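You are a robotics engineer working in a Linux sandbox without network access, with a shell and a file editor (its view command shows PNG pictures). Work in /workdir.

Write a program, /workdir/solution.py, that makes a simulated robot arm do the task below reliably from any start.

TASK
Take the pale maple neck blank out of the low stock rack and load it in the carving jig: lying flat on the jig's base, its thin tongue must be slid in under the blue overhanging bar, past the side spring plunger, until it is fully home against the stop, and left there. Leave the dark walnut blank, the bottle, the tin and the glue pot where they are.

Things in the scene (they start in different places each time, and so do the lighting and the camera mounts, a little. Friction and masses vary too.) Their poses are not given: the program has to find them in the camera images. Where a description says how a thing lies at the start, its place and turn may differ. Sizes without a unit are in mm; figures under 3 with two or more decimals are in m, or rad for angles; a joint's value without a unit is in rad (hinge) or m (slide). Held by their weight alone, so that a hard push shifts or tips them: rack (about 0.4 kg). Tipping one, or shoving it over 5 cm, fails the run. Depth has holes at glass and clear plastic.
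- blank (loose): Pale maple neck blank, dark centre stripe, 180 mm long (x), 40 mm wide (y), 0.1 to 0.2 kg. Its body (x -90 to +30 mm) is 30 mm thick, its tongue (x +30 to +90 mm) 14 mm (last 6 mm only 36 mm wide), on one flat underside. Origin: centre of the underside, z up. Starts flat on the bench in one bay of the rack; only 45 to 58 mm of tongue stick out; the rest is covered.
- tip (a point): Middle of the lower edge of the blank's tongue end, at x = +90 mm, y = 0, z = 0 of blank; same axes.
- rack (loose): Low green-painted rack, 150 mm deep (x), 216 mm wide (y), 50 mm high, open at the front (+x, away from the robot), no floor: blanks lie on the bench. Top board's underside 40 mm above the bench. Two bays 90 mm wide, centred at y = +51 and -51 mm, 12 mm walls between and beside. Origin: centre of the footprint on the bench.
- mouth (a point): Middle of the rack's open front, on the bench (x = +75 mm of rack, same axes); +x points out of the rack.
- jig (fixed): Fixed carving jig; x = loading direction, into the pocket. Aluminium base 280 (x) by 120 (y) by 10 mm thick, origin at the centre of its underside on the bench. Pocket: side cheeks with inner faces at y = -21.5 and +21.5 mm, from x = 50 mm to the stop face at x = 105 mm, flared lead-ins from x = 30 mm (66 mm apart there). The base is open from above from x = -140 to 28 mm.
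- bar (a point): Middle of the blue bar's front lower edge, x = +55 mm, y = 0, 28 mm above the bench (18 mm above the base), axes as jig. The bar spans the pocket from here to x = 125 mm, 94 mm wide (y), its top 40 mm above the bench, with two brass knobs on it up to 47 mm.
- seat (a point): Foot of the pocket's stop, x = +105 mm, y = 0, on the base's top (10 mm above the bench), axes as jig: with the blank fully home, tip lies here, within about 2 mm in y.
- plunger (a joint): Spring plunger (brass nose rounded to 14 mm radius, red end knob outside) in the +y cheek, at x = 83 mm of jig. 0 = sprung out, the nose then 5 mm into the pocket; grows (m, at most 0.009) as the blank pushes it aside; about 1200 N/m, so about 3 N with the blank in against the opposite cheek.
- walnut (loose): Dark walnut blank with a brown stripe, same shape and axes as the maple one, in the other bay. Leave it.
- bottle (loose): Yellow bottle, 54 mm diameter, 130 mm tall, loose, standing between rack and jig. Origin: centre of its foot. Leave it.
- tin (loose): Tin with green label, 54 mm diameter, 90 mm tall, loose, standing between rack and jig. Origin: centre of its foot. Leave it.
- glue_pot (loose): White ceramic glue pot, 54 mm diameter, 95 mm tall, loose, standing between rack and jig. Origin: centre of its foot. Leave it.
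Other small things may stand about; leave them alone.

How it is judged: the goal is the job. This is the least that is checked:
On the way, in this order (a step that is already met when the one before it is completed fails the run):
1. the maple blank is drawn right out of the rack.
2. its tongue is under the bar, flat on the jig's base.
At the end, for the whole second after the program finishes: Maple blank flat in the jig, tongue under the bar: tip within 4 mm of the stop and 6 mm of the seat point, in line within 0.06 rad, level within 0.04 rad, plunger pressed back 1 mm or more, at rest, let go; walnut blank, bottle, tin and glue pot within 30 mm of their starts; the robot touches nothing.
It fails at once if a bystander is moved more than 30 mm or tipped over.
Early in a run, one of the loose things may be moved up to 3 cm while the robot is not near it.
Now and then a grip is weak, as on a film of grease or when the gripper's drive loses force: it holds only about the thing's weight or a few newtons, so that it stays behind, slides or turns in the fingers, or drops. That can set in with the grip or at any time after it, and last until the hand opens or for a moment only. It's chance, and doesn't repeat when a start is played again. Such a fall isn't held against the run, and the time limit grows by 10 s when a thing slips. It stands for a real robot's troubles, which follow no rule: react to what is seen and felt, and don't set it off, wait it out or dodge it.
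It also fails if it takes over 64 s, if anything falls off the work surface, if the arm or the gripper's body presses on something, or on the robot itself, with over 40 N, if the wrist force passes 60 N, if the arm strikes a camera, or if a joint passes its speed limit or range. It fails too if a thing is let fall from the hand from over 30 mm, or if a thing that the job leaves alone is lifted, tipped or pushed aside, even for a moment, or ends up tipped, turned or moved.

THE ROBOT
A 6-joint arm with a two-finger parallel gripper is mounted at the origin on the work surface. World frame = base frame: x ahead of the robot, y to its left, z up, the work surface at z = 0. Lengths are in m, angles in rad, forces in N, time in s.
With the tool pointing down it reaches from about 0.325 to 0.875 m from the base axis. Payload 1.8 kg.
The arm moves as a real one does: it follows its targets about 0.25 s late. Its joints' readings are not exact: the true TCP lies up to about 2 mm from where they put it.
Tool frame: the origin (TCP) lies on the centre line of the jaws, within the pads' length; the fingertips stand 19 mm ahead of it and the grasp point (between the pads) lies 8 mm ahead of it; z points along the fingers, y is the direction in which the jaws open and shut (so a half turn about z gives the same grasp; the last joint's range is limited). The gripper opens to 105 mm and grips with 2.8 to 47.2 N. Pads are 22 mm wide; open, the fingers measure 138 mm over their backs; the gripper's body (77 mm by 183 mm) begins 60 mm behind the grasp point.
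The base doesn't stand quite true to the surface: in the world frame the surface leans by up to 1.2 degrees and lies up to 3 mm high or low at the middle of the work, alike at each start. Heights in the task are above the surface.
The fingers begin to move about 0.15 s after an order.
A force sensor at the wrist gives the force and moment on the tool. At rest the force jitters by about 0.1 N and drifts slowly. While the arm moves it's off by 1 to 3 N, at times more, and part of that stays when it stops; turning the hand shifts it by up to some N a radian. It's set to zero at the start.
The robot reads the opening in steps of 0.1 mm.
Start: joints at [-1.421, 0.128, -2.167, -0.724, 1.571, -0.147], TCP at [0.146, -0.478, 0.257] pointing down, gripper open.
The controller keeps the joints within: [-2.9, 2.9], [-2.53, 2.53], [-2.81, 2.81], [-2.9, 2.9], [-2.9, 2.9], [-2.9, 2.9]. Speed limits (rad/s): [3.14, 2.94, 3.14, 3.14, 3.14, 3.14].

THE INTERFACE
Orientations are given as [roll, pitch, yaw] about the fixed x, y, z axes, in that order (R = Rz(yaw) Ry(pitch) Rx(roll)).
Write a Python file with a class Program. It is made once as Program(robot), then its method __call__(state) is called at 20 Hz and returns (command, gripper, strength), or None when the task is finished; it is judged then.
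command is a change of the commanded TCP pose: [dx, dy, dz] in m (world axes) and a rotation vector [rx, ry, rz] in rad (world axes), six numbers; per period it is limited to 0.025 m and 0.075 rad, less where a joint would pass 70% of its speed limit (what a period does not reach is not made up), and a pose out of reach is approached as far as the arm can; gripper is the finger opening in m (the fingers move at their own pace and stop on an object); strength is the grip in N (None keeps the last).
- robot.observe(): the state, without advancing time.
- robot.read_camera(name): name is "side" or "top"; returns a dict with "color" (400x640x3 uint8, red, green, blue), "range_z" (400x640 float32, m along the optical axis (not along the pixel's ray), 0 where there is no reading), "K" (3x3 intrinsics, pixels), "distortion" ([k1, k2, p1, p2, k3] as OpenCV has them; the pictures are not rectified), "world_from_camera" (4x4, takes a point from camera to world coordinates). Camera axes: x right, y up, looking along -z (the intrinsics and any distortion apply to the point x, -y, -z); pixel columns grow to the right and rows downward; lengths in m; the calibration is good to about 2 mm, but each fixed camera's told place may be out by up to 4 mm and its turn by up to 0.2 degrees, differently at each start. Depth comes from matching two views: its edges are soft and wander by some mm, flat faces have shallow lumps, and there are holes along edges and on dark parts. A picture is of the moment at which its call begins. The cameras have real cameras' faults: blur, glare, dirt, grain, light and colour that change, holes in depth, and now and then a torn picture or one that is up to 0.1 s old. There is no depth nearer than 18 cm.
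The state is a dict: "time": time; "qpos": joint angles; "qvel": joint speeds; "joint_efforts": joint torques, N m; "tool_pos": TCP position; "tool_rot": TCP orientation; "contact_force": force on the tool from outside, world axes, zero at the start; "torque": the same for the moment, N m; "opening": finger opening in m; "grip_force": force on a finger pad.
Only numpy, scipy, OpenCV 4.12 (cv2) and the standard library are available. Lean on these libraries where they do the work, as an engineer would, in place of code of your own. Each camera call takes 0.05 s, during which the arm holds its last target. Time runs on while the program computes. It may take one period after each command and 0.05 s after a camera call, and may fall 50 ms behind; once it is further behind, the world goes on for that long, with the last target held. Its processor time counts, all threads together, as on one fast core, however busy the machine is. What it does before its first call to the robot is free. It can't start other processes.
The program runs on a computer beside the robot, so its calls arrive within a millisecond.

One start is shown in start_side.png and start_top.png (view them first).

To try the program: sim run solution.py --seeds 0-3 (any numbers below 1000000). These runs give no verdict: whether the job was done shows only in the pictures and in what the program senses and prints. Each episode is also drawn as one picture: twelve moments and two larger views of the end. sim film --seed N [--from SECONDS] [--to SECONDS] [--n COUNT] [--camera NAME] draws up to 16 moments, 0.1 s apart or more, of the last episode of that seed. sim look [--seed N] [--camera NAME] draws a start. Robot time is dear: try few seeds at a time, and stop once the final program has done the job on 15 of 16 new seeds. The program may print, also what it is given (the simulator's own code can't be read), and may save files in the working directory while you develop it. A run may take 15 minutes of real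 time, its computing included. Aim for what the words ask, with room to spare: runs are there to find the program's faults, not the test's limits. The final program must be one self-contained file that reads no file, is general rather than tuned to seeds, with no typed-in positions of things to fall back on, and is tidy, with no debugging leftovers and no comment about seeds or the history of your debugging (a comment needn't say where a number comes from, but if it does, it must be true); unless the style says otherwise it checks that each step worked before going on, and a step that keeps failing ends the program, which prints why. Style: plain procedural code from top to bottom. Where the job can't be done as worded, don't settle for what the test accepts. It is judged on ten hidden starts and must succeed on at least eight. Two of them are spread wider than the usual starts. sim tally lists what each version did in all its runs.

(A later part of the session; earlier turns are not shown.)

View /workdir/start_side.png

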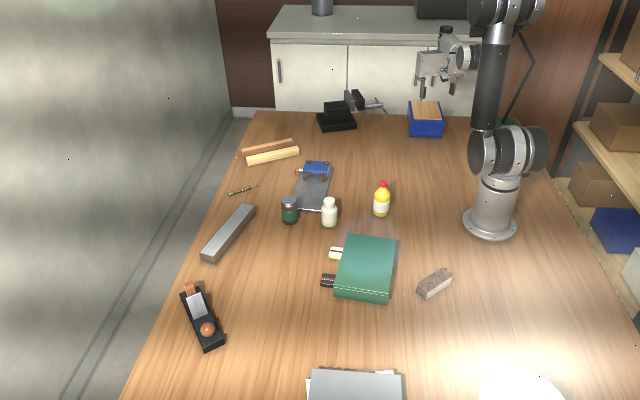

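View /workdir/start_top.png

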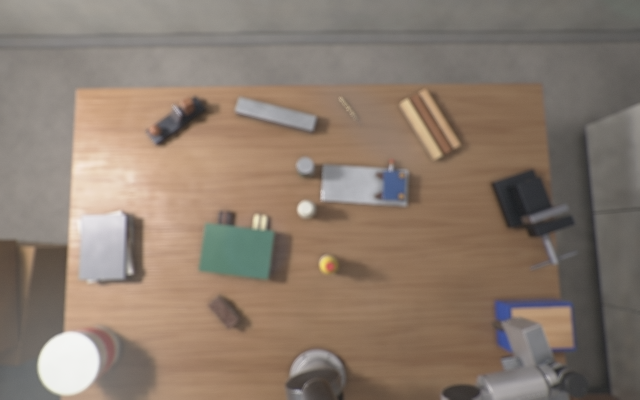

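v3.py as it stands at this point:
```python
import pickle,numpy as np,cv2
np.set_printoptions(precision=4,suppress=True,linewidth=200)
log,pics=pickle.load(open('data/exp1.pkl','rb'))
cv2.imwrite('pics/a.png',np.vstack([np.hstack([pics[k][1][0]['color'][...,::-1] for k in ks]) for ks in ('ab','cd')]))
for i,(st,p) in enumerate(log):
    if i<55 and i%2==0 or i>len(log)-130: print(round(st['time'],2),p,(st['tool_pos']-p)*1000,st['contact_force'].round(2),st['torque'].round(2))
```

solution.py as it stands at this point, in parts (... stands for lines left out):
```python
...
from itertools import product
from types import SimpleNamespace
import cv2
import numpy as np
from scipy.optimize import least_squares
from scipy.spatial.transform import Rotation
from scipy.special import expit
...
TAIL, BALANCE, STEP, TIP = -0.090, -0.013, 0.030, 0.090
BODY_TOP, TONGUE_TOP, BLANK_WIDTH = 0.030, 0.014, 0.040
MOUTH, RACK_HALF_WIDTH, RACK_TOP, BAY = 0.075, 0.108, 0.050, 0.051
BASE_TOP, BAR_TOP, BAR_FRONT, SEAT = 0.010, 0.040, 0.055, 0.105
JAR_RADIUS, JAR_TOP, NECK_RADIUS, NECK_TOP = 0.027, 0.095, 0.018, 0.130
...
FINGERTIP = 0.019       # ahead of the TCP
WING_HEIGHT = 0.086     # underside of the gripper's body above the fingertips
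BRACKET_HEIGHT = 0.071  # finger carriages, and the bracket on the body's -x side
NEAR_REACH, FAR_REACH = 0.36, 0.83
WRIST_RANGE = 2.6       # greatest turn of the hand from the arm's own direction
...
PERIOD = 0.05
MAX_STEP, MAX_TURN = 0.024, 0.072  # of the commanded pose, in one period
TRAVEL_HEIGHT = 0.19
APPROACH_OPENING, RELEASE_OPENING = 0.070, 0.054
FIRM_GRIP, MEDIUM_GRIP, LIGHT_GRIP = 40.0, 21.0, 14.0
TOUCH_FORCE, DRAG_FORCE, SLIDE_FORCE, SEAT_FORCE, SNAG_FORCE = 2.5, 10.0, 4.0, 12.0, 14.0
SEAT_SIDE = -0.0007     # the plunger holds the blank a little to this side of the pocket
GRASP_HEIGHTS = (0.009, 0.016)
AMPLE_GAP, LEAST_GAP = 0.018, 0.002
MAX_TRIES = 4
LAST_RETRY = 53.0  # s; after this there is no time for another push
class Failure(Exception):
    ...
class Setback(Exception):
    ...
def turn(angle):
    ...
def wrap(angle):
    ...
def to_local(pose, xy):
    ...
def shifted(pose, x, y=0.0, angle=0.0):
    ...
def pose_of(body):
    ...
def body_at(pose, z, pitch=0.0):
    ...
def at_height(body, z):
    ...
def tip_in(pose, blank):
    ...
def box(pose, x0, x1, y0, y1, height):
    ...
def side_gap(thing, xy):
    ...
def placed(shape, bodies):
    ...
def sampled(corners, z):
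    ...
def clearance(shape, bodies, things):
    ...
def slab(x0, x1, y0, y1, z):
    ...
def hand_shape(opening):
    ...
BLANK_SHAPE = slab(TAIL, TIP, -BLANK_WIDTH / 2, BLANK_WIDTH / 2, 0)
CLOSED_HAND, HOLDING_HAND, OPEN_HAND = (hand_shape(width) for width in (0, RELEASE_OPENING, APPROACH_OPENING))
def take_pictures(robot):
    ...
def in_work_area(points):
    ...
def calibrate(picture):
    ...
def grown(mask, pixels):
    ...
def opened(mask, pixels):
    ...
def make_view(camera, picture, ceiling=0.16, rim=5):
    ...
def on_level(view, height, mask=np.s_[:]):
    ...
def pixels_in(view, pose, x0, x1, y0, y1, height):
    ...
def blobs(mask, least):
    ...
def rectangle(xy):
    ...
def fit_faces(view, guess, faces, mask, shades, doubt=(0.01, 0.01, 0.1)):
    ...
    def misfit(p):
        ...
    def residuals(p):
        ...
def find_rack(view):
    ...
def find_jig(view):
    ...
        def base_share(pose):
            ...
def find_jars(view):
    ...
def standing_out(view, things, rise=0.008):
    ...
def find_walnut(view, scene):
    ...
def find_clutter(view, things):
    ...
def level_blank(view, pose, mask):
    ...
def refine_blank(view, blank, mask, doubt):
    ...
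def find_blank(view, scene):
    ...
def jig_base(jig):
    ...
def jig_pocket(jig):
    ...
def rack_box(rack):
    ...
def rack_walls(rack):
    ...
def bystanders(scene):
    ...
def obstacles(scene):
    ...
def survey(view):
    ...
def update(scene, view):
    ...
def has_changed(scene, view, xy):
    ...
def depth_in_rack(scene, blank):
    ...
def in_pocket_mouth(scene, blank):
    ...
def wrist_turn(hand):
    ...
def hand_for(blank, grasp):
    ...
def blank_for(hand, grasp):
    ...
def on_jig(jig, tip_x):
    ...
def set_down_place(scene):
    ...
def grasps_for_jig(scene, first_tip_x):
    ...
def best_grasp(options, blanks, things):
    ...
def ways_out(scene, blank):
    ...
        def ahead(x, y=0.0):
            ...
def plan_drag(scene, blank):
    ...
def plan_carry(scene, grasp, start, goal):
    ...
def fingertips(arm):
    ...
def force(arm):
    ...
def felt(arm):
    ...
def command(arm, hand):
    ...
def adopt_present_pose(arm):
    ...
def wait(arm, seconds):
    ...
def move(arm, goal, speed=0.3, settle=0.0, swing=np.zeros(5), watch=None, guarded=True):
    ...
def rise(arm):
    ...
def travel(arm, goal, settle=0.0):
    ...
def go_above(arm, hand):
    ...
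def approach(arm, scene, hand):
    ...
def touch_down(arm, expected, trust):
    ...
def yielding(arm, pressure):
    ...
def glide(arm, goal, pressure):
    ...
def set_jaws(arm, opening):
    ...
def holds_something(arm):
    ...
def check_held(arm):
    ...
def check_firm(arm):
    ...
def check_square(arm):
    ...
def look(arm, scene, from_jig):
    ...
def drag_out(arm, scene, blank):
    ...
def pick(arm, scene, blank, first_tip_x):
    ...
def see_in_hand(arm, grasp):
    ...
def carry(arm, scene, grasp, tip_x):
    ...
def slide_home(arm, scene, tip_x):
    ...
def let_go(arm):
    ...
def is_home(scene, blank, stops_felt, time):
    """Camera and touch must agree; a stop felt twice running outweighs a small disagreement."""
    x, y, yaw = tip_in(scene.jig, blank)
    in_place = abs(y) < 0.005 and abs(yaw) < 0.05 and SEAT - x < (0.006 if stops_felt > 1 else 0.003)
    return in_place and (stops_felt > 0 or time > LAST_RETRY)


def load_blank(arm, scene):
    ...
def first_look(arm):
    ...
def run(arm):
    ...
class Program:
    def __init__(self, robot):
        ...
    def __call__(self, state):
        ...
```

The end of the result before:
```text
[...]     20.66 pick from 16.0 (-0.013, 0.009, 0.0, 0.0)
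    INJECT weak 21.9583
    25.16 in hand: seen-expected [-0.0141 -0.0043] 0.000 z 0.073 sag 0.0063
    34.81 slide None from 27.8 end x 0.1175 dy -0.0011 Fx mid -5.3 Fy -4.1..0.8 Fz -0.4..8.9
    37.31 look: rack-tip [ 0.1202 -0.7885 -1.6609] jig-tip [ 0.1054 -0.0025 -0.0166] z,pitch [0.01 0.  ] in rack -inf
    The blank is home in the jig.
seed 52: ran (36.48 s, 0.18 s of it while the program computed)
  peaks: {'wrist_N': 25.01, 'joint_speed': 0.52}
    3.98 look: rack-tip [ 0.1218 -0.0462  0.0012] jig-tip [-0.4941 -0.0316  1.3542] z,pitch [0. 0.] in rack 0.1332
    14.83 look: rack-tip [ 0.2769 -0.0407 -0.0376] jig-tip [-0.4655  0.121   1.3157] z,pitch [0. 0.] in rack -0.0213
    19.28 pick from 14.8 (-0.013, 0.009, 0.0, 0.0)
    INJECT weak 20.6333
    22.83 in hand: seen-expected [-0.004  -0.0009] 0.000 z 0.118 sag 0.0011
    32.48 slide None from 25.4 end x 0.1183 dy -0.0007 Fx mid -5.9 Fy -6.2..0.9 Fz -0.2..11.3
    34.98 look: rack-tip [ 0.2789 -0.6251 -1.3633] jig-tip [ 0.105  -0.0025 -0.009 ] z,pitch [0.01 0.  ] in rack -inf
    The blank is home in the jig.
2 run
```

```bash
cd /workdir; sed -i 's/(0.006 if stops_felt > 1 else 0.003)/(0.005 if stops_felt > 1 else 0.0025)/' solution.py; sed -n '1,/--- moving/p' solution.py; awk 'length>120' solution.py; wc -l solution.py
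```

```text
"""Draw the maple blank out of the rack and load it in the carving jig.

Each round looks at the bench with the top camera and does what the blank's place calls for:
drag it out of the rack under the closed fingertips, carry it to the jig, or slide it home.

Everything is worked out in the bench frame (z = 0 on the leaning work surface), in m, rad and N.
  pose   [x, y, yaw]
  hand   [x, y, z, yaw, pitch] of the point midway between the fingertips
  blank  [x, y, z, yaw, pitch] of its origin
  thing  [x, y, yaw, half length, half width, corner radius, height], an upright obstacle
  grasp  [x, z, pitch, half turn] of the hand relative to the blank
"""
from itertools import product
from types import SimpleNamespace

import cv2
import numpy as np
from scipy.optimize import least_squares
from scipy.spatial.transform import Rotation
from scipy.special import expit

cv2.setNumThreads(1)

# The things, each in its own frame.
TAIL, BALANCE, STEP, TIP = -0.090, -0.013, 0.030, 0.090
BODY_TOP, TONGUE_TOP, BLANK_WIDTH = 0.030, 0.014, 0.040
MOUTH, RACK_HALF_WIDTH, RACK_TOP, BAY = 0.075, 0.108, 0.050, 0.051
BASE_TOP, BAR_TOP, BAR_FRONT, SEAT = 0.010, 0.040, 0.055, 0.105
JAR_RADIUS, JAR_TOP, NECK_RADIUS, NECK_TOP = 0.027, 0.095, 0.018, 0.130

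# The hand.
FINGERTIP = 0.019       # ahead of the TCP
WING_HEIGHT = 0.086     # underside of the gripper's body above the fingertips
BRACKET_HEIGHT = 0.071  # finger carriages, and the bracket on the body's -x side
NEAR_REACH, FAR_REACH = 0.36, 0.83
WRIST_RANGE = 2.6       # greatest turn of the hand from the arm's own direction

# The way of working.
PERIOD = 0.05
MAX_STEP, MAX_TURN = 0.024, 0.072  # of the commanded pose, in one period
TRAVEL_HEIGHT = 0.19
APPROACH_OPENING, RELEASE_OPENING = 0.070, 0.054
FIRM_GRIP, MEDIUM_GRIP, LIGHT_GRIP = 40.0, 21.0, 14.0
TOUCH_FORCE, DRAG_FORCE, SLIDE_FORCE, SEAT_FORCE, SNAG_FORCE = 2.5, 10.0, 4.0, 12.0, 14.0
SEAT_SIDE = -0.0007     # the plunger holds the blank a little to this side of the pocket
GRASP_HEIGHTS = (0.009, 0.016)
AMPLE_GAP, LEAST_GAP = 0.018, 0.002
MAX_TRIES = 4
LAST_RETRY = 53.0  # s; after this there is no time for another push


class Failure(Exception):
    """The job cannot go on."""


class Setback(Exception):
    """A step went wrong; look again and retry."""


# ---------------------------------------------------------------- geometry

def turn(angle):
    c, s = np.cos(angle), np.sin(angle)
    return np.array([[c, -s], [s, c]])


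def wrap(angle):
    return (angle + np.pi) % (2 * np.pi) - np.pi


def to_local(pose, xy):
    return (xy - pose[:2]) @ turn(pose[2])


def shifted(pose, x, y=0.0, angle=0.0):
    return np.r_[pose[:2] + turn(pose[2]) @ [x, y], pose[2] + angle]


def pose_of(body):
    return body[[0, 1, 3]]


def body_at(pose, z, pitch=0.0):
    return np.r_[pose[:2], z, pose[2], pitch]


def at_height(body, z):
    return np.r_[body[:2], z, body[3:]]


def tip_in(pose, blank):
    """Pose of the blank's tip relative to another pose."""
    return np.r_[to_local(pose, shifted(pose_of(blank), TIP)[:2]), wrap(blank[3] - pose[2])]


def box(pose, x0, x1, y0, y1, height):
    return np.r_[shifted(pose, (x0 + x1) / 2, (y0 + y1) / 2), (x1 - x0) / 2, (y1 - y0) / 2, 0, height]


def side_gap(thing, xy):
    """Signed distance from points to a thing's footprint."""
    out = abs(to_local(thing, xy)) - thing[3:5]
    u, v = out[..., 0], out[..., 1]
    return np.hypot(np.maximum(u, 0), np.maximum(v, 0)) + np.minimum(np.maximum(u, v), 0) - thing[5]


def placed(shape, bodies):
    """The points of a shape at each of several [x, y, z, yaw, pitch]."""
    bodies = np.atleast_2d(bodies)
    matrices = Rotation.from_euler("ZY", bodies[:, 3:5]).as_matrix()
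    return shape @ matrices.transpose(0, 2, 1) + bodies[:, None, :3]


def sampled(corners, z):
    """Level bodies along the straight lines that join some poses."""
    legs = [np.linspace(a, b, int(np.linalg.norm(b[:2] - a[:2]) / 0.02) + 2) for a, b in zip(corners, corners[1:])]
    x, y, yaw = np.vstack(legs).T
    return np.c_[x, y, np.full_like(x, z), yaw, np.zeros_like(x)]


def clearance(shape, bodies, things):
    """Least gap between a shape and the things. Heights are better known, so they count double."""
    points = placed(shape, bodies).reshape(-1, 3)
    middle = points[:, :2].mean(0)
    spread = np.linalg.norm(points[:, :2] - middle, axis=1).max()
    gaps = [np.maximum(side_gap(thing, points[:, :2]), 2 * (points[:, 2] - thing[6])).min()
            for thing in things if side_gap(thing, middle) < spread + AMPLE_GAP]
    return min(gaps + [AMPLE_GAP])


def slab(x0, x1, y0, y1, z):
    xs, ys = (np.linspace(a, b, int((b - a) / 0.023) + 2) for a, b in ((x0, x1), (y0, y1)))
    return np.array(list(product(xs, ys, [z])))


def hand_shape(opening):
    inner, outer = opening / 2, opening / 2 + 0.0165
    finger = np.vstack([slab(-0.011, 0.011, inner, outer, z) for z in (0, 0.015, 0.035)]
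                       + [slab(-0.012, 0.012, inner, outer + 0.02, BRACKET_HEIGHT)])
    wings = [slab(-0.022, 0.022, -0.0915, 0.0915, z) for z in (WING_HEIGHT, WING_HEIGHT + 0.035)]
    return np.vstack([finger, finger * [1, -1, 1], slab(-0.055, -0.022, -0.025, 0.025, BRACKET_HEIGHT), *wings])


BLANK_SHAPE = slab(TAIL, TIP, -BLANK_WIDTH / 2, BLANK_WIDTH / 2, 0)
CLOSED_HAND, HOLDING_HAND, OPEN_HAND = (hand_shape(width) for width in (0, RELEASE_OPENING, APPROACH_OPENING))


# ---------------------------------------------------------------- seeing

def take_pictures(robot):
    """Top camera pictures, merged against grain and torn frames."""
    frames = [robot.read_camera("top") for _ in range(3)]
    a, b, c = (frame["color"] for frame in frames)
    depths = np.array([frame["range_z"] for frame in frames])
    return dict(frames[0], color=np.maximum(np.minimum(a, b), np.minimum(np.maximum(a, b), c)),
                range_z=depths.sum(0) / np.maximum((depths > 0).sum(0), 1).astype(np.float32))


def in_work_area(points):
    reach = np.hypot(points[..., 0], points[..., 1])
    return (reach > 0.22) & (reach < 0.95) & (points[..., 0] > 0.15)


def calibrate(picture):
    """Fit the work surface, and express the camera's rays in the bench frame."""
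    depth, mount = picture["range_z"], picture["world_from_camera"]
    pixels = np.dstack(np.indices(depth.shape, np.float32)[::-1])
    flat = cv2.undistortPoints(pixels.reshape(-1, 1, 2), picture["K"], np.array(picture["distortion"]))
    rays = np.dstack([flat.reshape(pixels.shape) * [1, -1], -np.ones(depth.shape)]) @ mount[:3, :3].T
    points = mount[:3, 3] + rays * depth[..., None]
    level = in_work_area(points) & (abs(points[..., 2]) < 0.025)
    points = points[level][::5]
    design, keep = np.c_[points[:, :2], np.ones(len(points))], np.ones(len(points), bool)
    for _ in range(6):
        plane = np.linalg.lstsq(design[keep], points[keep, 2], rcond=None)[0]
        error = points[:, 2] - design @ plane
        keep = abs(error) < 2.2 * error[keep].std()
    lean, origin = Rotation.from_rotvec([plane[1], -plane[0], 0]), np.array([0, 0, plane[2]])
    left, top, width, height = cv2.boundingRect(level.astype(np.uint8))
    crop = np.s_[top:top + height, left:left + width]
    return SimpleNamespace(lean=lean, origin=origin, crop=crop, rays=rays[crop] @ lean.as_matrix(),
                           eye=lean.inv().apply(mount[:3, 3] - origin))


def grown(mask, pixels):
    return cv2.dilate(mask.astype(np.uint8), np.ones((2 * pixels + 1,) * 2, np.uint8)) > 0


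def opened(mask, pixels):
    return cv2.morphologyEx(mask.astype(np.uint8), cv2.MORPH_OPEN, np.ones((pixels, pixels), np.uint8)) > 0


def make_view(camera, picture, ceiling=0.16, rim=5):
    """Place, height and colour of each pixel. What is above the ceiling is taken for the arm."""
    depth, color = picture["range_z"][camera.crop], picture["color"][camera.crop].astype(np.float32)
    points = camera.eye + camera.rays * depth[..., None]
    valid = (depth > 0) & in_work_area(points) & ~grown((depth > 0) & (points[..., 2] > ceiling), rim)
    return SimpleNamespace(camera=camera, valid=valid, xy=points[..., :2], height=points[..., 2] * valid,
                           light=(color / 255) ** 2.2, tint=(color + 8) / (color + 8).sum(2, keepdims=True))


def on_level(view, height, mask=np.s_[:]):
    """Where the pixels' rays meet a level plane."""
    eye, rays = view.camera.eye, view.camera.rays[mask]
    return eye[:2] + rays[..., :2] * ((height - eye[2]) / rays[..., 2:])


def pixels_in(view, pose, x0, x1, y0, y1, height):
    local = to_local(pose, on_level(view, height))
    u, v = local[..., 0], local[..., 1]
    return view.valid & (u > x0) & (u < x1) & (v > y0) & (v < y1)


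def blobs(mask, least):
    """The connected parts of a mask, largest first."""
    _, labels, stats, _ = cv2.connectedComponentsWithStats(mask.astype(np.uint8))
    areas = stats[:, cv2.CC_STAT_AREA]
    return [labels == k for k in np.argsort(-areas) if k and areas[k] >= least]


def rectangle(xy):
    """Pose (along the long side), length and width of the rectangle around some points."""
    centre, (a, b), degrees = cv2.minAreaRect(np.float32(xy))
    return np.r_[centre, np.radians(degrees) + (np.pi / 2 if b > a else 0)], max(a, b), min(a, b)


def fit_faces(view, guess, faces, mask, shades, doubt=(0.01, 0.01, 0.1)):
    """Refine a pose by matching blurred level faces (x0, x1, y0, y1, height; lowest first) to the picture.

    The faces' shades and the blur are found along with it. Height takes part with a small
    weight, so that it decides where the colours are washed out. doubt is how far off the guess may be.
    """
    if mask.sum() < 60:
        return guess
    levels = {face[4]: on_level(view, face[4], mask) for face in faces}
    slope = 10 * to_local(guess, levels[faces[0][4]])
    seen = np.c_[shades[mask], view.height[mask]]

    def misfit(p):
        pose, blur = shifted(guess, *(p[:3] * doubt)), 0.004 * np.exp(0.3 * p[3])
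        bare, columns = np.ones(len(seen)), []
        for x0, x1, y0, y1, height in reversed(faces):
            u, v = to_local(pose, levels[height]).T
            cover = ((expit((u - x0) / blur) - expit((u - x1) / blur))
                     * (expit((v - y0) / blur) - expit((v - y1) / blur)))
            columns.append(bare * cover)
            bare = bare * (1 - cover)
        design = np.column_stack(columns + [bare, bare[:, None] * slope])
        paint = np.linalg.solve(design.T @ design + 1e-3 * np.eye(design.shape[1]), design.T @ seen)
        return design @ paint - seen

    noise = 1.5 * np.median(abs(misfit(np.zeros(4))), axis=0) + np.r_[np.full(shades.shape[2], 0.003), 0.004]

    def residuals(p):
        return np.r_[(misfit(p) / noise).ravel(), 1.5 * p]

    start = min((np.array([0, y, 0, 0]) for y in np.linspace(-1.5, 1.5, 7)), key=lambda p: abs(residuals(p)).sum())
    fit = least_squares(residuals, start, loss="soft_l1", max_nfev=12, ftol=1e-4)
    return shifted(guess, *(fit.x[:3] * doubt))


def find_rack(view):
    """The pose of the rack, the greenest thing of its height; None if it is not in full view."""
    level, green = abs(view.height - RACK_TOP) < 0.012, cv2.blur(view.tint[..., 1], (3, 3)) - 1 / 3
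    for region in (level, level & (green > 0.02)):  # colour parts it from a neighbour of the same height
        tops = blobs(opened(region, 7), 600)
        if not tops:
            continue
        pose, length, width = rectangle(view.xy[max(tops, key=lambda top: green[top].mean())])
        if abs(length - 2 * RACK_HALF_WIDTH) < 0.03 and abs(width - 2 * MOUTH) < 0.03:
            outward = np.arctan2(pose[1], pose[0])
            pose[2] = min(wrap(pose[2] + np.radians([90, -90])), key=lambda yaw: abs(wrap(yaw - outward)))
            mask = pixels_in(view, pose, -0.095, 0.095, -0.128, 0.128, RACK_TOP) & (view.height < 0.065)
            face = (-MOUTH, MOUTH, -RACK_HALF_WIDTH, RACK_HALF_WIDTH, RACK_TOP)
            return fit_faces(view, pose, [face], mask, view.tint)
    return None


def find_jig(view):
    """The jig's pose, from the blue bar and the base that reaches out in front of it."""
    faces = [(-0.14, 0.14, -0.06, 0.06, BASE_TOP), (0.03, 0.06, 0.024, 0.04, 0.025),
             (0.03, 0.06, -0.04, -0.024, 0.025), (BAR_FRONT, 0.125, -0.047, 0.047, BAR_TOP)]
    tint = cv2.blur(view.tint, (3, 3))
    for blob in blobs((tint[..., 2] > tint[..., 0] + 0.03) & (abs(view.height - BAR_TOP) < 0.012), 200):
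        bar, length, width = rectangle(view.xy[blob])
        if abs(length - 0.094) > 0.025 or abs(width - 0.07) > 0.025:
            continue
        near = pixels_in(view, bar, -0.25, 0.25, -0.25, 0.25, BASE_TOP)
        xy, is_base = view.xy[near][::3], abs(view.height[near][::3] - BASE_TOP - 0.001) < 0.006

        def base_share(pose):
            inside = side_gap(box(pose, -0.14, 0.02, -0.06, 0.06, 0), xy) < 0
            return is_base[inside].sum() / (inside.sum() + 1)

        pose = max((shifted(np.r_[bar[:2], yaw], -0.09) for yaw in np.arange(-np.pi, np.pi, 0.04)), key=base_share)
        if base_share(pose) > 0.6:
            for _ in range(2):
                mask = pixels_in(view, pose, -0.158, 0.158, -0.078, 0.078, BASE_TOP) & ~grown(view.height > 0.06, 3)
                pose = fit_faces(view, pose, faces, mask, view.tint)
            return pose
    raise Setback("the jig is not to be seen")


def find_jars(view):
    """Bottle, tin and glue pot as cylinders, with a second one for the bottle's neck."""
    jars = []
    for blob in blobs(view.height > 0.07, 50):
        top = np.percentile(view.height[blob], 95)
        _, length, width = rectangle(view.xy[blob])
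        if length < 0.075 and width > 0.025 and 0.08 < top < 0.14:
            centre = on_level(view, top, blob & (view.height > top - 0.015)).mean(0)
            jars.append(np.r_[centre, 0, 0, 0, JAR_RADIUS, JAR_TOP])
            if top > (JAR_TOP + NECK_TOP) / 2:
                jars.append(np.r_[centre, 0, 0, 0, NECK_RADIUS, NECK_TOP])
    return jars


def standing_out(view, things, rise=0.008):
    """Pixels that are higher than the bench and the given things account for."""
    mask = view.height > rise
    xy, height = view.xy[mask], view.height[mask]
    accounted = np.zeros(len(xy), bool)
    for thing in things:
        accounted |= (side_gap(thing, xy) < 0.011) & (height < thing[6] + rise)
    mask[mask] = ~accounted
    return opened(mask, 5)


def find_walnut(view, scene):
    """The darker tongue, as an obstacle."""
    bays = {y: pixels_in(view, scene.rack, MOUTH + 0.01, MOUTH + 0.04, y - 0.02, y + 0.02, TONGUE_TOP)
            for y in (BAY, -BAY)}
    if scene.walnut_bay is None:
        scene.walnut_bay = min(bays, key=lambda y: view.light[bays[y]].mean())
    y = scene.walnut_bay
    mask = pixels_in(view, scene.rack, MOUTH + 0.015, MOUTH + 0.095, y - 0.045, y + 0.045, TONGUE_TOP)
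    parts = blobs(mask & (abs(view.height - TONGUE_TOP) < 0.006), 30)
    if not parts:
        return box(scene.rack, MOUTH, MOUTH + 0.06, y - 0.03, y + 0.03, TONGUE_TOP)
    local = to_local(scene.rack, view.xy[parts[0]])
    return box(scene.rack, MOUTH, local[:, 0].max(), local[:, 1].min(), local[:, 1].max(), TONGUE_TOP)


def find_clutter(view, things):
    """Boxes around whatever else lies on the bench."""
    clutter = []
    for blob in blobs(standing_out(view, things), 25):
        pose, length, width = rectangle(view.xy[blob])
        clutter.append(np.r_[pose, length / 2, width / 2, 0, np.percentile(view.height[blob], 98) + 0.003])
    return clutter


def level_blank(view, pose, mask):
    """The blank at a pose, with height and pitch taken from the depth within a mask; also the misfit."""
    u, v = to_local(pose, view.xy[mask]).T
    inner = (abs(v) < 0.011) & (u > TAIL + 0.008) & (u < TIP - 0.008) & (abs(u - STEP) > 0.010)
    if inner.sum() < 15:
        return body_at(pose, 0), np.inf
    u, under = u[inner], view.height[mask][inner] - np.where(u[inner] < STEP, BODY_TOP, TONGUE_TOP)
    slope, z = np.polyfit(u, under, 1) if np.ptp(u) > 0.07 else (0.0, under.mean())
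    return body_at(pose, max(z, 0), -np.arctan(slope)), np.std(under - slope * u)


def refine_blank(view, blank, mask, doubt):
    """Sharpen the blank's place on its outline and its centre stripe."""
    z, half = blank[2], BLANK_WIDTH / 2
    faces = [(STEP, TIP, -half, half, z + TONGUE_TOP), (STEP, TIP, -0.003, 0.003, z + TONGUE_TOP),
             (TAIL, STEP, -half, half, z + BODY_TOP), (TAIL, STEP, -0.003, 0.003, z + BODY_TOP)]
    mask = mask & pixels_in(view, pose_of(blank), TAIL - 0.018, TIP + 0.018, -0.036, 0.036, z + 0.02)
    return body_at(fit_faces(view, pose_of(blank), faces, mask, view.light, doubt), z, blank[4])


def find_blank(view, scene):
    """The maple blank, wherever it lies: whole, or with one end under the rack or the bar."""
    things = obstacles(scene) + [jig_base(scene.jig)]
    best_gain, best = 0, None
    for blob in blobs(standing_out(view, things), 40)[:3]:
        outline, length, _ = rectangle(view.xy[blob])
        near = view.valid & (np.linalg.norm(view.xy - outline[:2], axis=2) < 0.19)
        xy, height = view.xy[near], view.height[near]
        empty = np.max([thing[6] * (side_gap(thing, xy) < 0) for thing in things], axis=0)
        for yaw in (outline[2], outline[2] + np.pi) if length > 0.08 else (scene.rack[2],):
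            axis = np.r_[outline[:2], wrap(yaw)]
            along = to_local(axis, view.xy[blob])[:, 0]
            for x in (along.max() - TIP, along.min() + 0.003 - TAIL):
                blank, _ = level_blank(view, shifted(axis, x), blob)
                u, v = to_local(pose_of(blank), xy).T
                top = blank[2] - u * np.tan(blank[4]) + np.where(u < STEP, BODY_TOP, TONGUE_TOP)
                filled = np.maximum(empty, top * ((abs(u) < TIP) & (abs(v) < BLANK_WIDTH / 2)))
                gain = abs(height - empty).sum() - abs(height - filled).sum()
                if gain > max(best_gain, 0.35 * (height - empty)[blob[near]].sum()):
                    best_gain, best = gain, (blank, blob)
    if best is None:
        raise Setback("the maple blank is not to be seen")
    blank, blob = best
    in_the_open = view.valid.copy()
    for thing in things:
        if thing[6] > blank[2] + TONGUE_TOP and side_gap(thing, blank[:2]) < 0.13:
            in_the_open &= side_gap(thing, on_level(view, thing[6])) > 0.006
    blank = refine_blank(view, blank, in_the_open, (0.006, 0.006, 0.04))
    blank, misfit = level_blank(view, pose_of(blank), blob)
    if misfit > 0.004:
        raise Setback("the maple blank does not lie on its underside")
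    for support in (0, BASE_TOP, RACK_TOP):
        if abs(blank[2] - support) < 0.0045 and abs(blank[4]) < 0.06:
            return body_at(pose_of(blank), support)
    return blank


def jig_base(jig):
    return box(jig, -0.14, 0.14, -0.06, 0.06, BASE_TOP)


def jig_pocket(jig):
    return [box(jig, BAR_FRONT, 0.125, -0.047, 0.047, 0.047), box(jig, 0.07, 0.096, 0.047, 0.095, 0.03),
            box(jig, 0.028, BAR_FRONT, 0.027, 0.047, 0.028), box(jig, 0.028, BAR_FRONT, -0.047, -0.027, 0.028)]


def rack_box(rack):
    return box(rack, -MOUTH, MOUTH, -RACK_HALF_WIDTH, RACK_HALF_WIDTH, RACK_TOP)


def rack_walls(rack):
    return [box(rack, -MOUTH, MOUTH, y - 0.006, y + 0.006, RACK_TOP) for y in (-2 * BAY, 0, 2 * BAY)]


def bystanders(scene):
    return [scene.walnut] + scene.jars + scene.clutter


def obstacles(scene):
    return [rack_box(scene.rack)] + jig_pocket(scene.jig) + bystanders(scene)


def survey(view):
    """The scene as first seen."""
    scene = SimpleNamespace(jig=find_jig(view), rack=find_rack(view), jars=find_jars(view), clutter=[],
                            walnut_bay=None)
    if scene.rack is None:
        raise Setback("the rack is not to be seen")
    scene.walnut = find_walnut(view, scene)
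    tongues = box(scene.rack, MOUTH, MOUTH + 0.09, -RACK_HALF_WIDTH, RACK_HALF_WIDTH, BODY_TOP)
    scene.clutter = find_clutter(view, obstacles(scene) + [jig_base(scene.jig), tongues])
    return scene


def update(scene, view):
    """Find the loose things anew; what is hidden stays where it was last seen."""
    rack, jars = find_rack(view), find_jars(view)
    if rack is not None and np.linalg.norm(rack[:2] - scene.rack[:2]) < 0.06:
        scene.rack = rack
    scene.jars = jars + [old for old in scene.jars if all(side_gap(new, old[:2]) > 0.015 for new in jars)]
    scene.walnut, scene.view = find_walnut(view, scene), view


def has_changed(scene, view, xy):
    """Whether something near a point has moved since the scene was last updated."""
    near = view.valid & scene.view.valid & (np.linalg.norm(view.xy - xy, axis=2) < 0.18)
    now, before = view.height, scene.view.height
    differs = near & (abs(now - before) > 0.008 + 0.35 * np.maximum(now, before))
    return bool(blobs(opened(differs, 3), 25))


def depth_in_rack(scene, blank):
    """How far the tail is behind the rack's mouth (negative once it is out)."""
    x, y = to_local(scene.rack, shifted(pose_of(blank), TAIL)[:2])
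    skew = abs(wrap(blank[3] - scene.rack[2]))
    in_bay = x > -MOUTH - 0.02 and abs(y) < RACK_HALF_WIDTH and blank[2] < BASE_TOP and skew < 0.6
    return MOUTH - x + np.sin(skew) * BLANK_WIDTH / 2 if in_bay else -np.inf


def in_pocket_mouth(scene, blank):
    x, y, yaw = tip_in(scene.jig, blank)
    return 0.03 < x < SEAT + 0.015 and abs(y) < 0.014 and abs(yaw) < 0.15 and blank[2] < BASE_TOP + 0.008


# ---------------------------------------------------------------- planning

def wrist_turn(hand):
    return abs(hand[3] - np.arctan2(hand[1], hand[0]))


def hand_for(blank, grasp):
    """Where the hand is when it holds the blank with a given grasp."""
    x, z, pitch, half_turn = grasp
    position = placed(np.array([[x, 0, z]]), blank)[0, 0]
    outward = np.arctan2(position[1], position[0])
    yaw = outward + wrap(blank[3] + half_turn - outward)
    return np.r_[position, yaw, (blank[4] + pitch) * np.cos(half_turn)]


def blank_for(hand, grasp):
    """Where the blank is when the hand holds it with a given grasp."""
    x, z, pitch, half_turn = grasp
    blank = np.r_[hand[:3], hand[3] - half_turn, hand[4] * np.cos(half_turn) - pitch]
    return np.r_[placed(np.array([[-x, 0, -z]]), blank)[0, 0], blank[3:]]


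def on_jig(jig, tip_x):
    return body_at(shifted(jig, tip_x - TIP, SEAT_SIDE), BASE_TOP)


def set_down_place(scene):
    """Where along the jig to put the tip down, sharing the room between the bar and what stands behind."""
    x = BAR_FRONT - AMPLE_GAP
    tail_gap = clearance(BLANK_SHAPE, on_jig(scene.jig, x), bystanders(scene))
    return x + min((AMPLE_GAP - tail_gap) / 2, 0.010)


def grasps_for_jig(scene, first_tip_x):
    """Grasps on the body, each with its clearance while the blank slides home from first_tip_x."""
    things, options = bystanders(scene) + [rack_box(scene.rack)], []
    for grasp in product((BALANCE, -0.03, -0.05, -0.07), GRASP_HEIGHTS, (0.0, 0.2, 0.4), (0.0, np.pi)):
        hands = [hand_for(on_jig(scene.jig, x), grasp) for x in np.linspace(first_tip_x, SEAT + 0.004, 5)]
        if wrist_turn(hands[0]) < WRIST_RANGE:
            options.append((grasp, clearance(HOLDING_HAND, hands, things)))
    return options


def best_grasp(options, blanks, things):
    """The grasp with the best mix of clearance and firm hold, for a pick that passes the given places."""
    best = (-np.inf, -np.inf, None)
    for grasp, jig_gap in options:
        x, z, pitch, half_turn = grasp
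        drawback = 0.1 * abs(x - BALANCE) + 0.3 * (z - GRASP_HEIGHTS[0]) + 0.008 * pitch + 0.001 * half_turn
        if jig_gap - drawback > best[0]:
            hands = [hand_for(blank, grasp) for blank in blanks]
            if wrist_turn(hands[0]) < WRIST_RANGE:
                gap = min(jig_gap, clearance(OPEN_HAND, hands, things))
                best = max(best, (gap - drawback, gap, grasp), key=lambda entry: entry[0])
    return best


def ways_out(scene, blank):
    """Routes of the blank out of its bay that miss the walls, as (drawback, corner poses), plainest first.

    A route may first shift and skew the blank in the bay, then runs straight out, and may end with a side-step.
    """
    start, inside, walls = pose_of(blank), depth_in_rack(scene, blank), rack_walls(scene.rack)
    wall_gap = min(clearance(BLANK_SHAPE, blank, walls) - 0.001, 0.005)
    routes = []
    for shift, skew in product(0.008 * np.arange(-3, 4), 0.12 * np.arange(-4, 5)):
        turned = shifted(shifted(start, TAIL + inside, shift, skew), -TAIL - inside)

        def ahead(x, y=0.0):
            return turned + np.r_[turn(scene.rack[2] + skew) @ [x, y], 0]

        out = inside + abs(np.sin(skew)) * BLANK_WIDTH / 2
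        corners = [start, ahead(max(0.02, min(0.12 * abs(skew), inside)))] if shift or skew else [start]
        if clearance(BLANK_SHAPE, sampled(corners + [ahead(out)], 0), walls) < wall_gap:
            continue
        for beyond, aside in product((0.025, 0.012, 0.045, 0.07), (0.0, 0.02, -0.02, 0.04, -0.04)):
            ending = [ahead(out + 0.008), ahead(out + beyond, aside)] if aside else [ahead(out + beyond)]
            overreach = max(np.linalg.norm(shifted(ending[-1], TIP)[:2]) - FAR_REACH, 0)
            drawback = (0.002 * (len(corners) + len(ending) - 2) + 0.012 * abs(skew) + 0.3 * overreach
                        + 0.06 * (abs(shift) + abs(aside)) + 0.04 * abs(beyond - 0.025))
            routes.append((drawback, corners + ending))
    return sorted(routes, key=lambda route: route[0])


def plan_drag(scene, blank):
    """Hand waypoints that drag the blank out to a place where its body can be gripped."""
    around, options = bystanders(scene), grasps_for_jig(scene, set_down_place(scene))
    press = max(0.062, TAIL + depth_in_rack(scene, blank) + 0.028)
    best_merit, best_gap, best = -np.inf, -np.inf, None
    for drawback, corners in ways_out(scene, blank):
        if AMPLE_GAP - drawback <= best_merit:
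            break
        gap = clearance(BLANK_SHAPE, sampled(corners, 0), around)
        if gap < LEAST_GAP or gap - drawback <= best_merit:
            continue
        hands = [[shifted(corner, press, 0, angle) for corner in corners]
                 for angle in np.radians([-90, 90, -45, 45, 0])]
        hand_gaps = [clearance(CLOSED_HAND, sampled(poses, TONGUE_TOP), around) for poses in hands]
        gap = min(gap, max(hand_gaps))
        if gap - drawback <= best_merit:
            continue
        grasp_merit, grasp_gap, _ = best_grasp(options, [body_at(corners[-1], 0)], obstacles(scene))
        gap = min(gap, grasp_gap)
        merit = gap - drawback - 0.5 * max(grasp_gap - grasp_merit, 0)
        if merit > best_merit:
            best_merit, best_gap, best = merit, gap, hands[np.argmax(hand_gaps)]
    if best_gap < LEAST_GAP:
        raise Failure("there is no room to draw the blank out")
    return [body_at(pose, TONGUE_TOP) for pose in best]


def plan_carry(scene, grasp, start, goal):
    """A level curve between two hand poses: as low as may be, and around the jars rather than over them."""
    shape = np.vstack([slab(TAIL, TIP, -0.02, 0.02, 0)[::2], placed(
        HOLDING_HAND[HOLDING_HAND[:, 2] == WING_HEIGHT], [grasp[0], 0, grasp[1], 0, grasp[2]])[0, ::2]])
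    is_blank = shape[:, 2] == 0
    ends = np.array([blank_for(at_height(hand, grasp[1]), grasp) * [1, 1, 0, 1, 0] for hand in (start, goal)])
    things = [thing for thing in obstacles(scene) if thing[6] > RACK_TOP and side_gap(thing, ends[:, :2].mean(0)) < 0.4]
    t = np.linspace(0, 1, 16)[:, None]
    bend = 2 * t * (1 - t)
    plans = []
    for dx, dy, dyaw in product(np.linspace(-0.24, 0.24, 9), (-0.12, 0, 0.12), (-0.5, 0, 0.5)):
        swing = np.array([dx, dy, 0, dyaw * (goal[3] - start[3]), 0])
        points = placed(shape, ends[0] + t * (ends[1] - ends[0]) + bend * swing)
        height, exposed = RACK_TOP, 0.0
        for thing in things:
            over = side_gap(thing, points[..., :2]) < 0.022
            height = max(height, (thing[6] - points[..., 2][over]).max(initial=0))
            exposed += over[:, is_blank].any(1).mean()
        reach = np.linalg.norm((start + t * (goal - start) + bend * swing)[:, :2], axis=1)
        if reach.max() <= max(FAR_REACH, *reach[[0, -1]]) and reach.min() >= min(NEAR_REACH, *reach[[0, -1]]):
            plans.append((height + 0.3 * exposed + 0.04 * np.hypot(dx, dy) + 0.002 * abs(dyaw), height, swing))
    if not plans:
        raise Failure("the way to the jig is out of reach")
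    _, height, swing = min(plans, key=lambda plan: plan[0])
    return max(height + 0.022 + grasp[1], start[2] + 0.02), swing


# ---------------------------------------------------------------- moving
971 solution.py
```

```bash
cd /workdir; md5sum solution.py; sim run solution.py --seeds 200-207 | sed 's/peaks (.*): {/peaks {/' | grep -v printed:
```

```text
4f516d9aab46a75fc4e82380757b06e9  solution.py
seed 200: ran (36.28 s, 0.18 s of it while the program computed)
  peaks {'wrist_N': 22.34, 'joint_speed': 0.48}
    The blank is home in the jig.
seed 201: ran (36.62 s, 0.17 s of it while the program computed)
  peaks {'wrist_N': 29.74, 'joint_speed': 0.45}
    The blank is home in the jig.
seed 202: ran (37.22 s, 0.22 s of it while the program computed)
  peaks {'wrist_N': 25.85, 'joint_speed': 0.52}
    The blank is home in the jig.
seed 203: ran (35.59 s, 0.19 s of it while the program computed)
  peaks {'wrist_N': 36.78, 'joint_speed': 0.44}
    The blank is home in the jig.
seed 204: ran (36.18 s, 0.18 s of it while the program computed)
  peaks {'wrist_N': 25.32, 'joint_speed': 0.48}
    The blank is home in the jig.
seed 205: ran (36.33 s, 0.17 s of it while the program computed)
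  peaks {'wrist_N': 16.31, 'joint_speed': 0.48}
    The blank is home in the jig.
seed 206: ran (34.69 s, 0.39 s of it while the program computed)
  peaks {'wrist_N': 26.25, 'joint_speed': 0.55}
    The blank is home in the jig.
seed 207: ran (37.62 s, 0.22 s of it while the program computed)
  peaks {'wrist_N': 20.08, 'joint_speed': 0.54}
    The blank is home in the jig.
seed 200 drawn, picture: /workdir/pics/film_83_200.png
seed 201 drawn, picture: /workdir/pics/film_83_201.png
seed 202 drawn, picture: /workdir/pics/film_83_202.png
seed 203 drawn, picture: /workdir/pics/film_83_203.png
seed 204 drawn, picture: /workdir/pics/film_83_204.png
seed 205 drawn, picture: /workdir/pics/film_83_205.png
seed 206 drawn, picture: /workdir/pics/film_83_206.png
seed 207 drawn, picture: /workdir/pics/film_83_207.png
8 run
```

```bash
cd /workdir; sim run solution.py --seeds 208-215 | sed 's/peaks (.*): {/peaks {/' | grep -v -e printed: -e drawn
cat > fin.py <<'E'
import glob,cv2,numpy as np
ims=[]
for s in range(200,216):
    im=cv2.imread(glob.glob(f'pics/film_*_{s}.png')[0])[675:,:600][130:370,110:490]
    im=cv2.resize(im,None,fx=1.25,fy=1.25,interpolation=cv2.INTER_CUBIC); cv2.putText(im,str(s),(4,16),0,.6,(0,255,255),2); ims.append(im)
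cv2.imwrite('pics/a.png',np.vstack([np.hstack(ims[k:k+4]) for k in range(0,16,4)]))
E
python3 fin.py
```

View /workdir/pics/a.png

```text
seed 208: ran (35.44 s, 0.19 s of it while the program computed)
  peaks {'wrist_N': 28.87, 'joint_speed': 0.52}
    The blank is home in the jig.
seed 209: ran (34.33 s, 0.33 s of it while the program computed)
  peaks {'wrist_N': 29.52, 'joint_speed': 0.52}
    The blank is home in the jig.
seed 210: ran (37.48 s, 0.28 s of it while the program computed)
  peaks {'wrist_N': 25.21, 'joint_speed': 0.53}
    The blank is home in the jig.
seed 211: ran (34.95 s, 0.2 s of it while the program computed)
  peaks {'wrist_N': 21.38, 'joint_speed': 0.45}
    The blank is home in the jig.
seed 212: ran (36.54 s, 0.14 s of it while the program computed)
  peaks {'wrist_N': 35.14, 'joint_speed': 0.49}
    The blank is home in the jig.
seed 213: ran (36.99 s, 0.19 s of it while the program computed)
  peaks {'wrist_N': 17.16, 'joint_speed': 0.45}
    The blank is home in the jig.
seed 214: ran (36.78 s, 0.38 s of it while the program computed)
  peaks {'wrist_N': 16.56, 'joint_speed': 0.53}
    The blank is home in the jig.
seed 215: ran (35.74 s, 0.14 s of it while the program computed)
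  peaks {'wrist_N': 32.75, 'joint_speed': 0.48}
    The blank is home in the jig.
8 run
```

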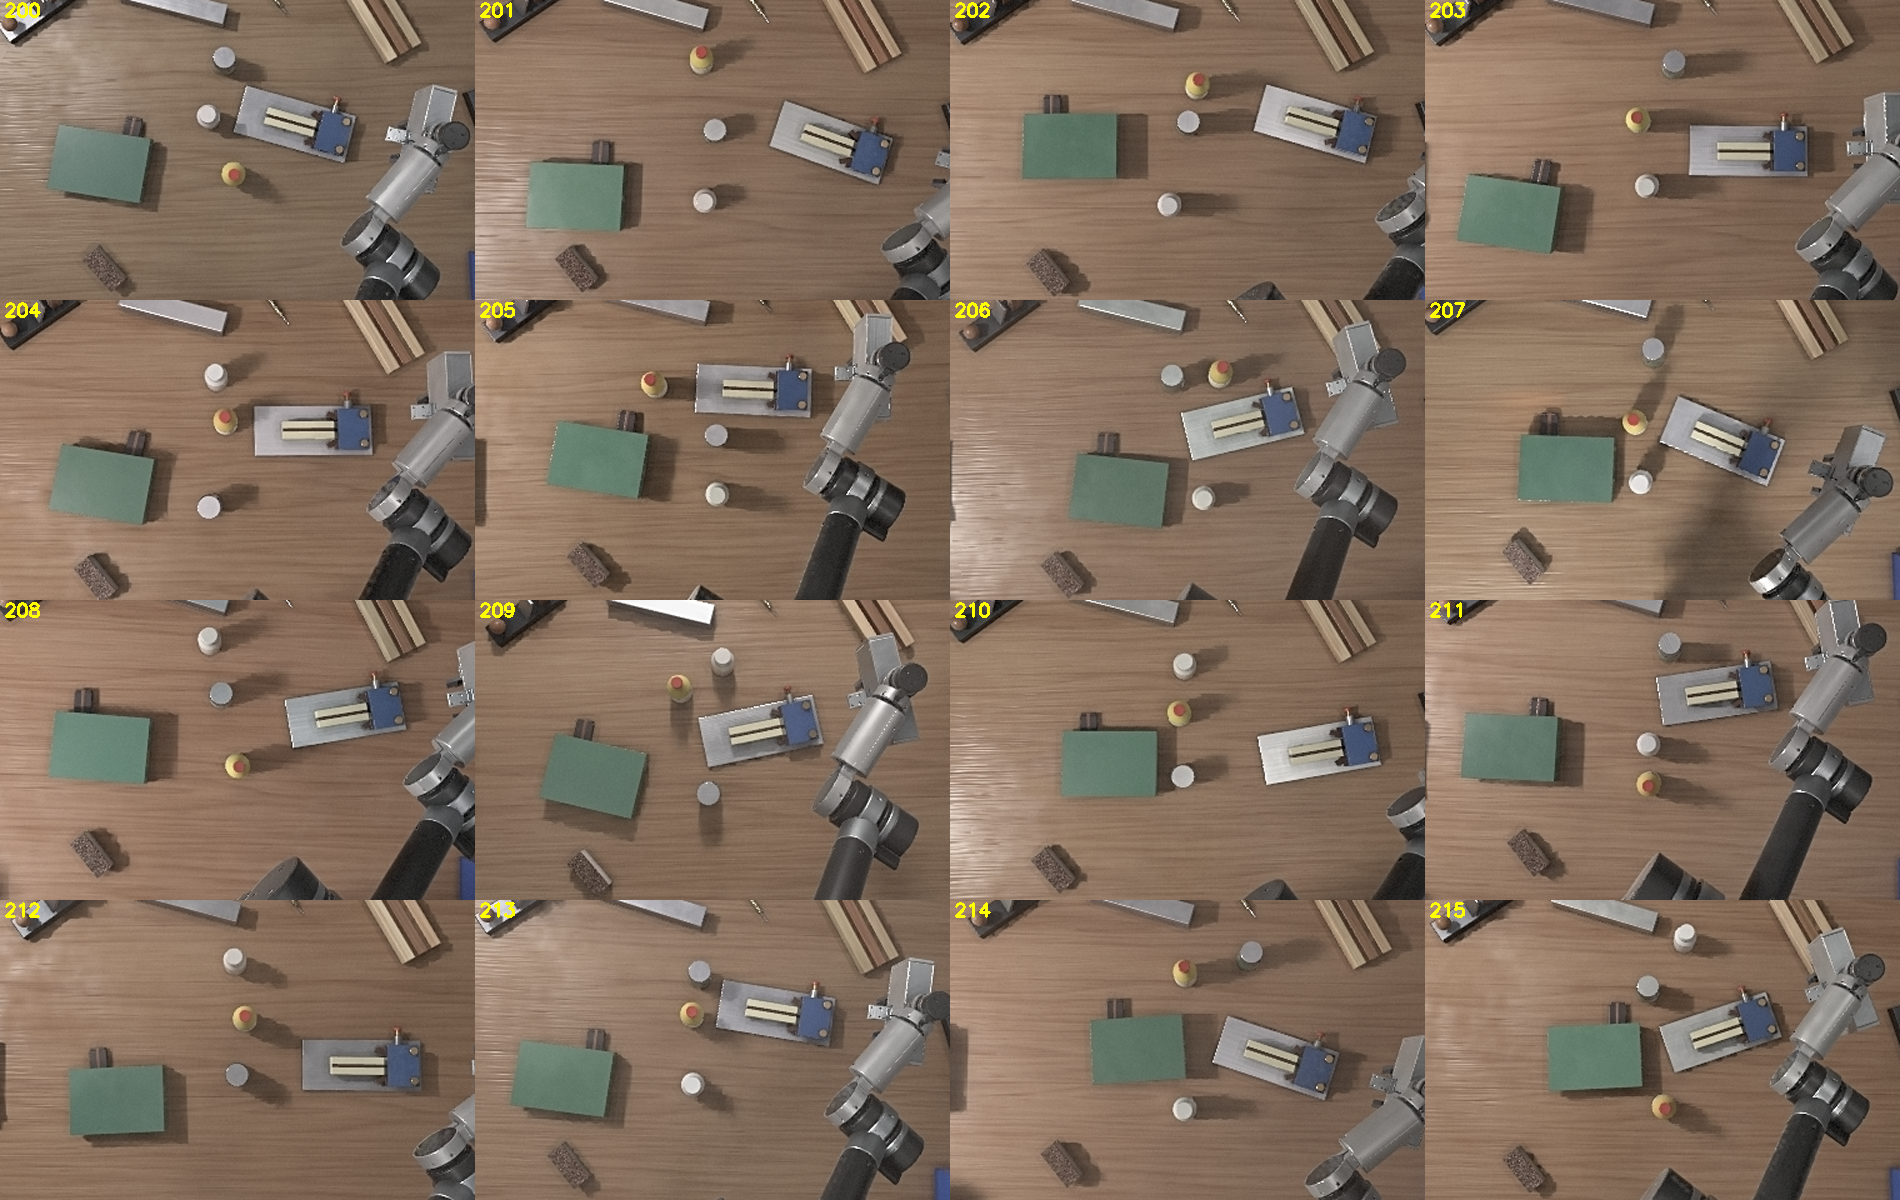

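```bash
cd /workdir; for s in $(seq 200 215); do sim film --seed $s --from 0 --n 2 --camera top; done > f.txt; head -2 f.txt
python3 - <<'E'
import cv2,numpy as np,re
ims=[]
for f in re.findall(r'/workdir\S+png',open('/workdir/f.txt').read()):
    im=cv2.imread(f).astype(np.float32); h,w=im.shape[:2]
    n=3 if w%3==0 and im[:,2*w//3+5:].max()==0 else 2
    a,b=im[:,:w//n],im[:,w//n:2*(w//n)]
    o=np.clip(128+3*(b-a),0,255).astype(np.uint8); H,W=o.shape[:2]
    ims.append(cv2.resize(o[int(.25*H):int(.75*H),int(.17*W):int(.8*W)],(470,280),interpolation=cv2.INTER_CUBIC))
print(h,w,n,len(ims))
cv2.imwrite('/workdir/pics/a.png',np.vstack([np.hstack(ims[k:k+4]) for k in range(0,16,4)]))
E
md5sum solution.py; sim tally | tail -25
```

View /workdir/pics/a.png

```text
picture: /workdir/pics/part_2_200.png
picture: /workdir/pics/part_3_201.png
450 1200 2 16
4f516d9aab46a75fc4e82380757b06e9  solution.py
versions 1-4: 26 runs
version 5, e3.py: 1 runs, on seeds 3; peak wrist force 36 N, highest fall 0 mm, largest shift of a thing to be left alone 0 mm
version 6, e3.py: 1 runs, on seeds 14; peak wrist force 2 N, highest fall 0 mm, largest shift of a thing to be left alone 0 mm
version 7, dev.py: 3 runs, on seeds 1-3; peak wrist force 25 N, highest fall 1 mm, largest shift of a thing to be left alone 0 mm
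version 8, dev.py: 8 runs, on seeds 0,3,9,11-12,19-20,23; peak wrist force 54 N, highest fall 0 mm, largest shift of a thing to be left alone 0 mm
version 9, dev.py: 8 runs, on seeds 0,9,12,20,30-33; peak wrist force 32 N, highest fall 0 mm, largest shift of a thing to be left alone 0 mm
version 10, dev.py: 8 runs, on seeds 0,9,34-39; peak wrist force 27 N, highest fall 0 mm, largest shift of a thing to be left alone 0 mm
version 11, dev.py: 6 runs, on seeds 40-45; peak wrist force 30 N, highest fall 80 mm, largest shift of a thing to be left alone 2 mm
version 12, dev.py: 3 runs, on seeds 34,42-43; peak wrist force 25 N, highest fall 0 mm, largest shift of a thing to be left alone 0 mm
version 13, dev.py: 8 runs, on seeds 100-107; peak wrist force 35 N, highest fall 0 mm, largest shift of a thing to be left alone 0 mm
version 14, dev.py: 1 runs, on seeds 50; peak wrist force 21 N, highest fall 0 mm, largest shift of a thing to be left alone 0 mm
version 15, dev.py: 2 runs, on seeds 51-52; peak wrist force 25 N, highest fall 0 mm, largest shift of a thing to be left alone 0 mm
version 16, solution.py as it stands: 16 runs, on seeds 200-215; peak wrist force 37 N, highest fall 0 mm, largest shift of a thing to be left alone 0 mm
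```

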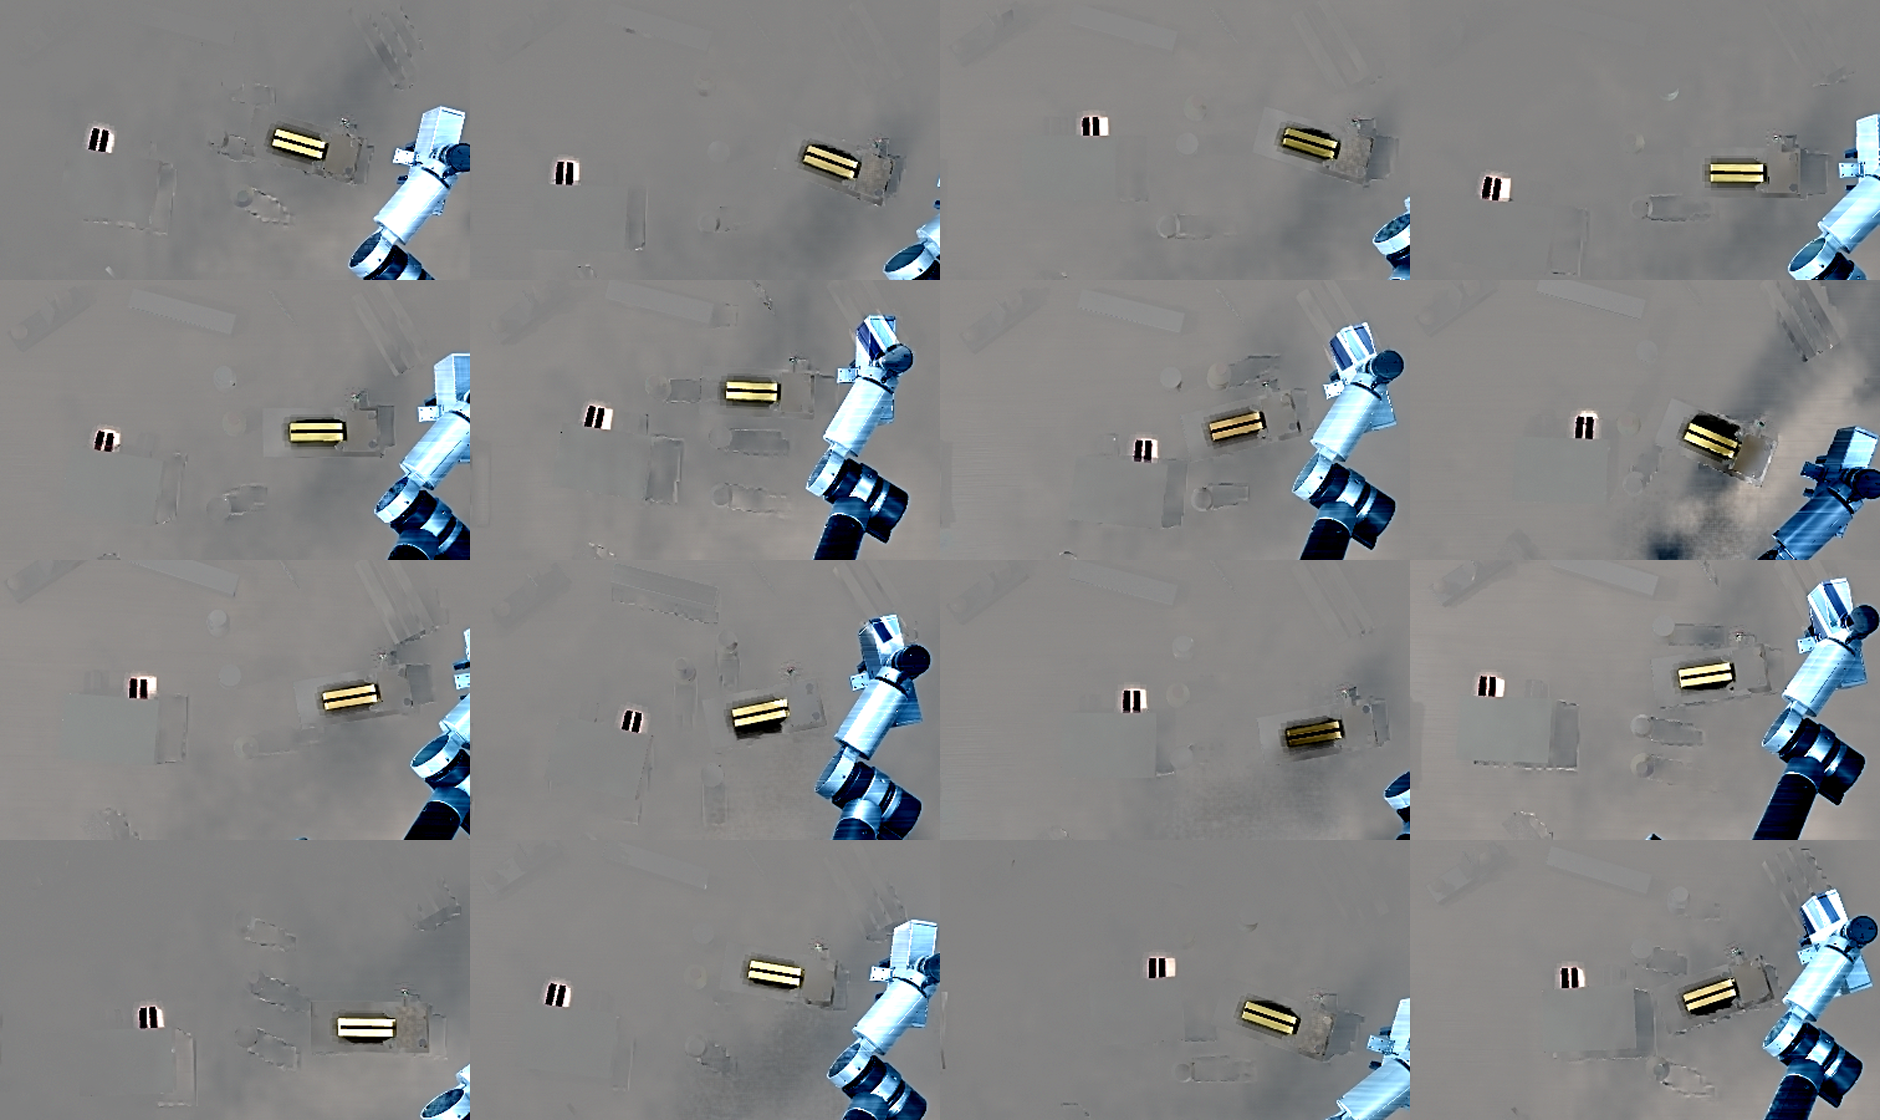

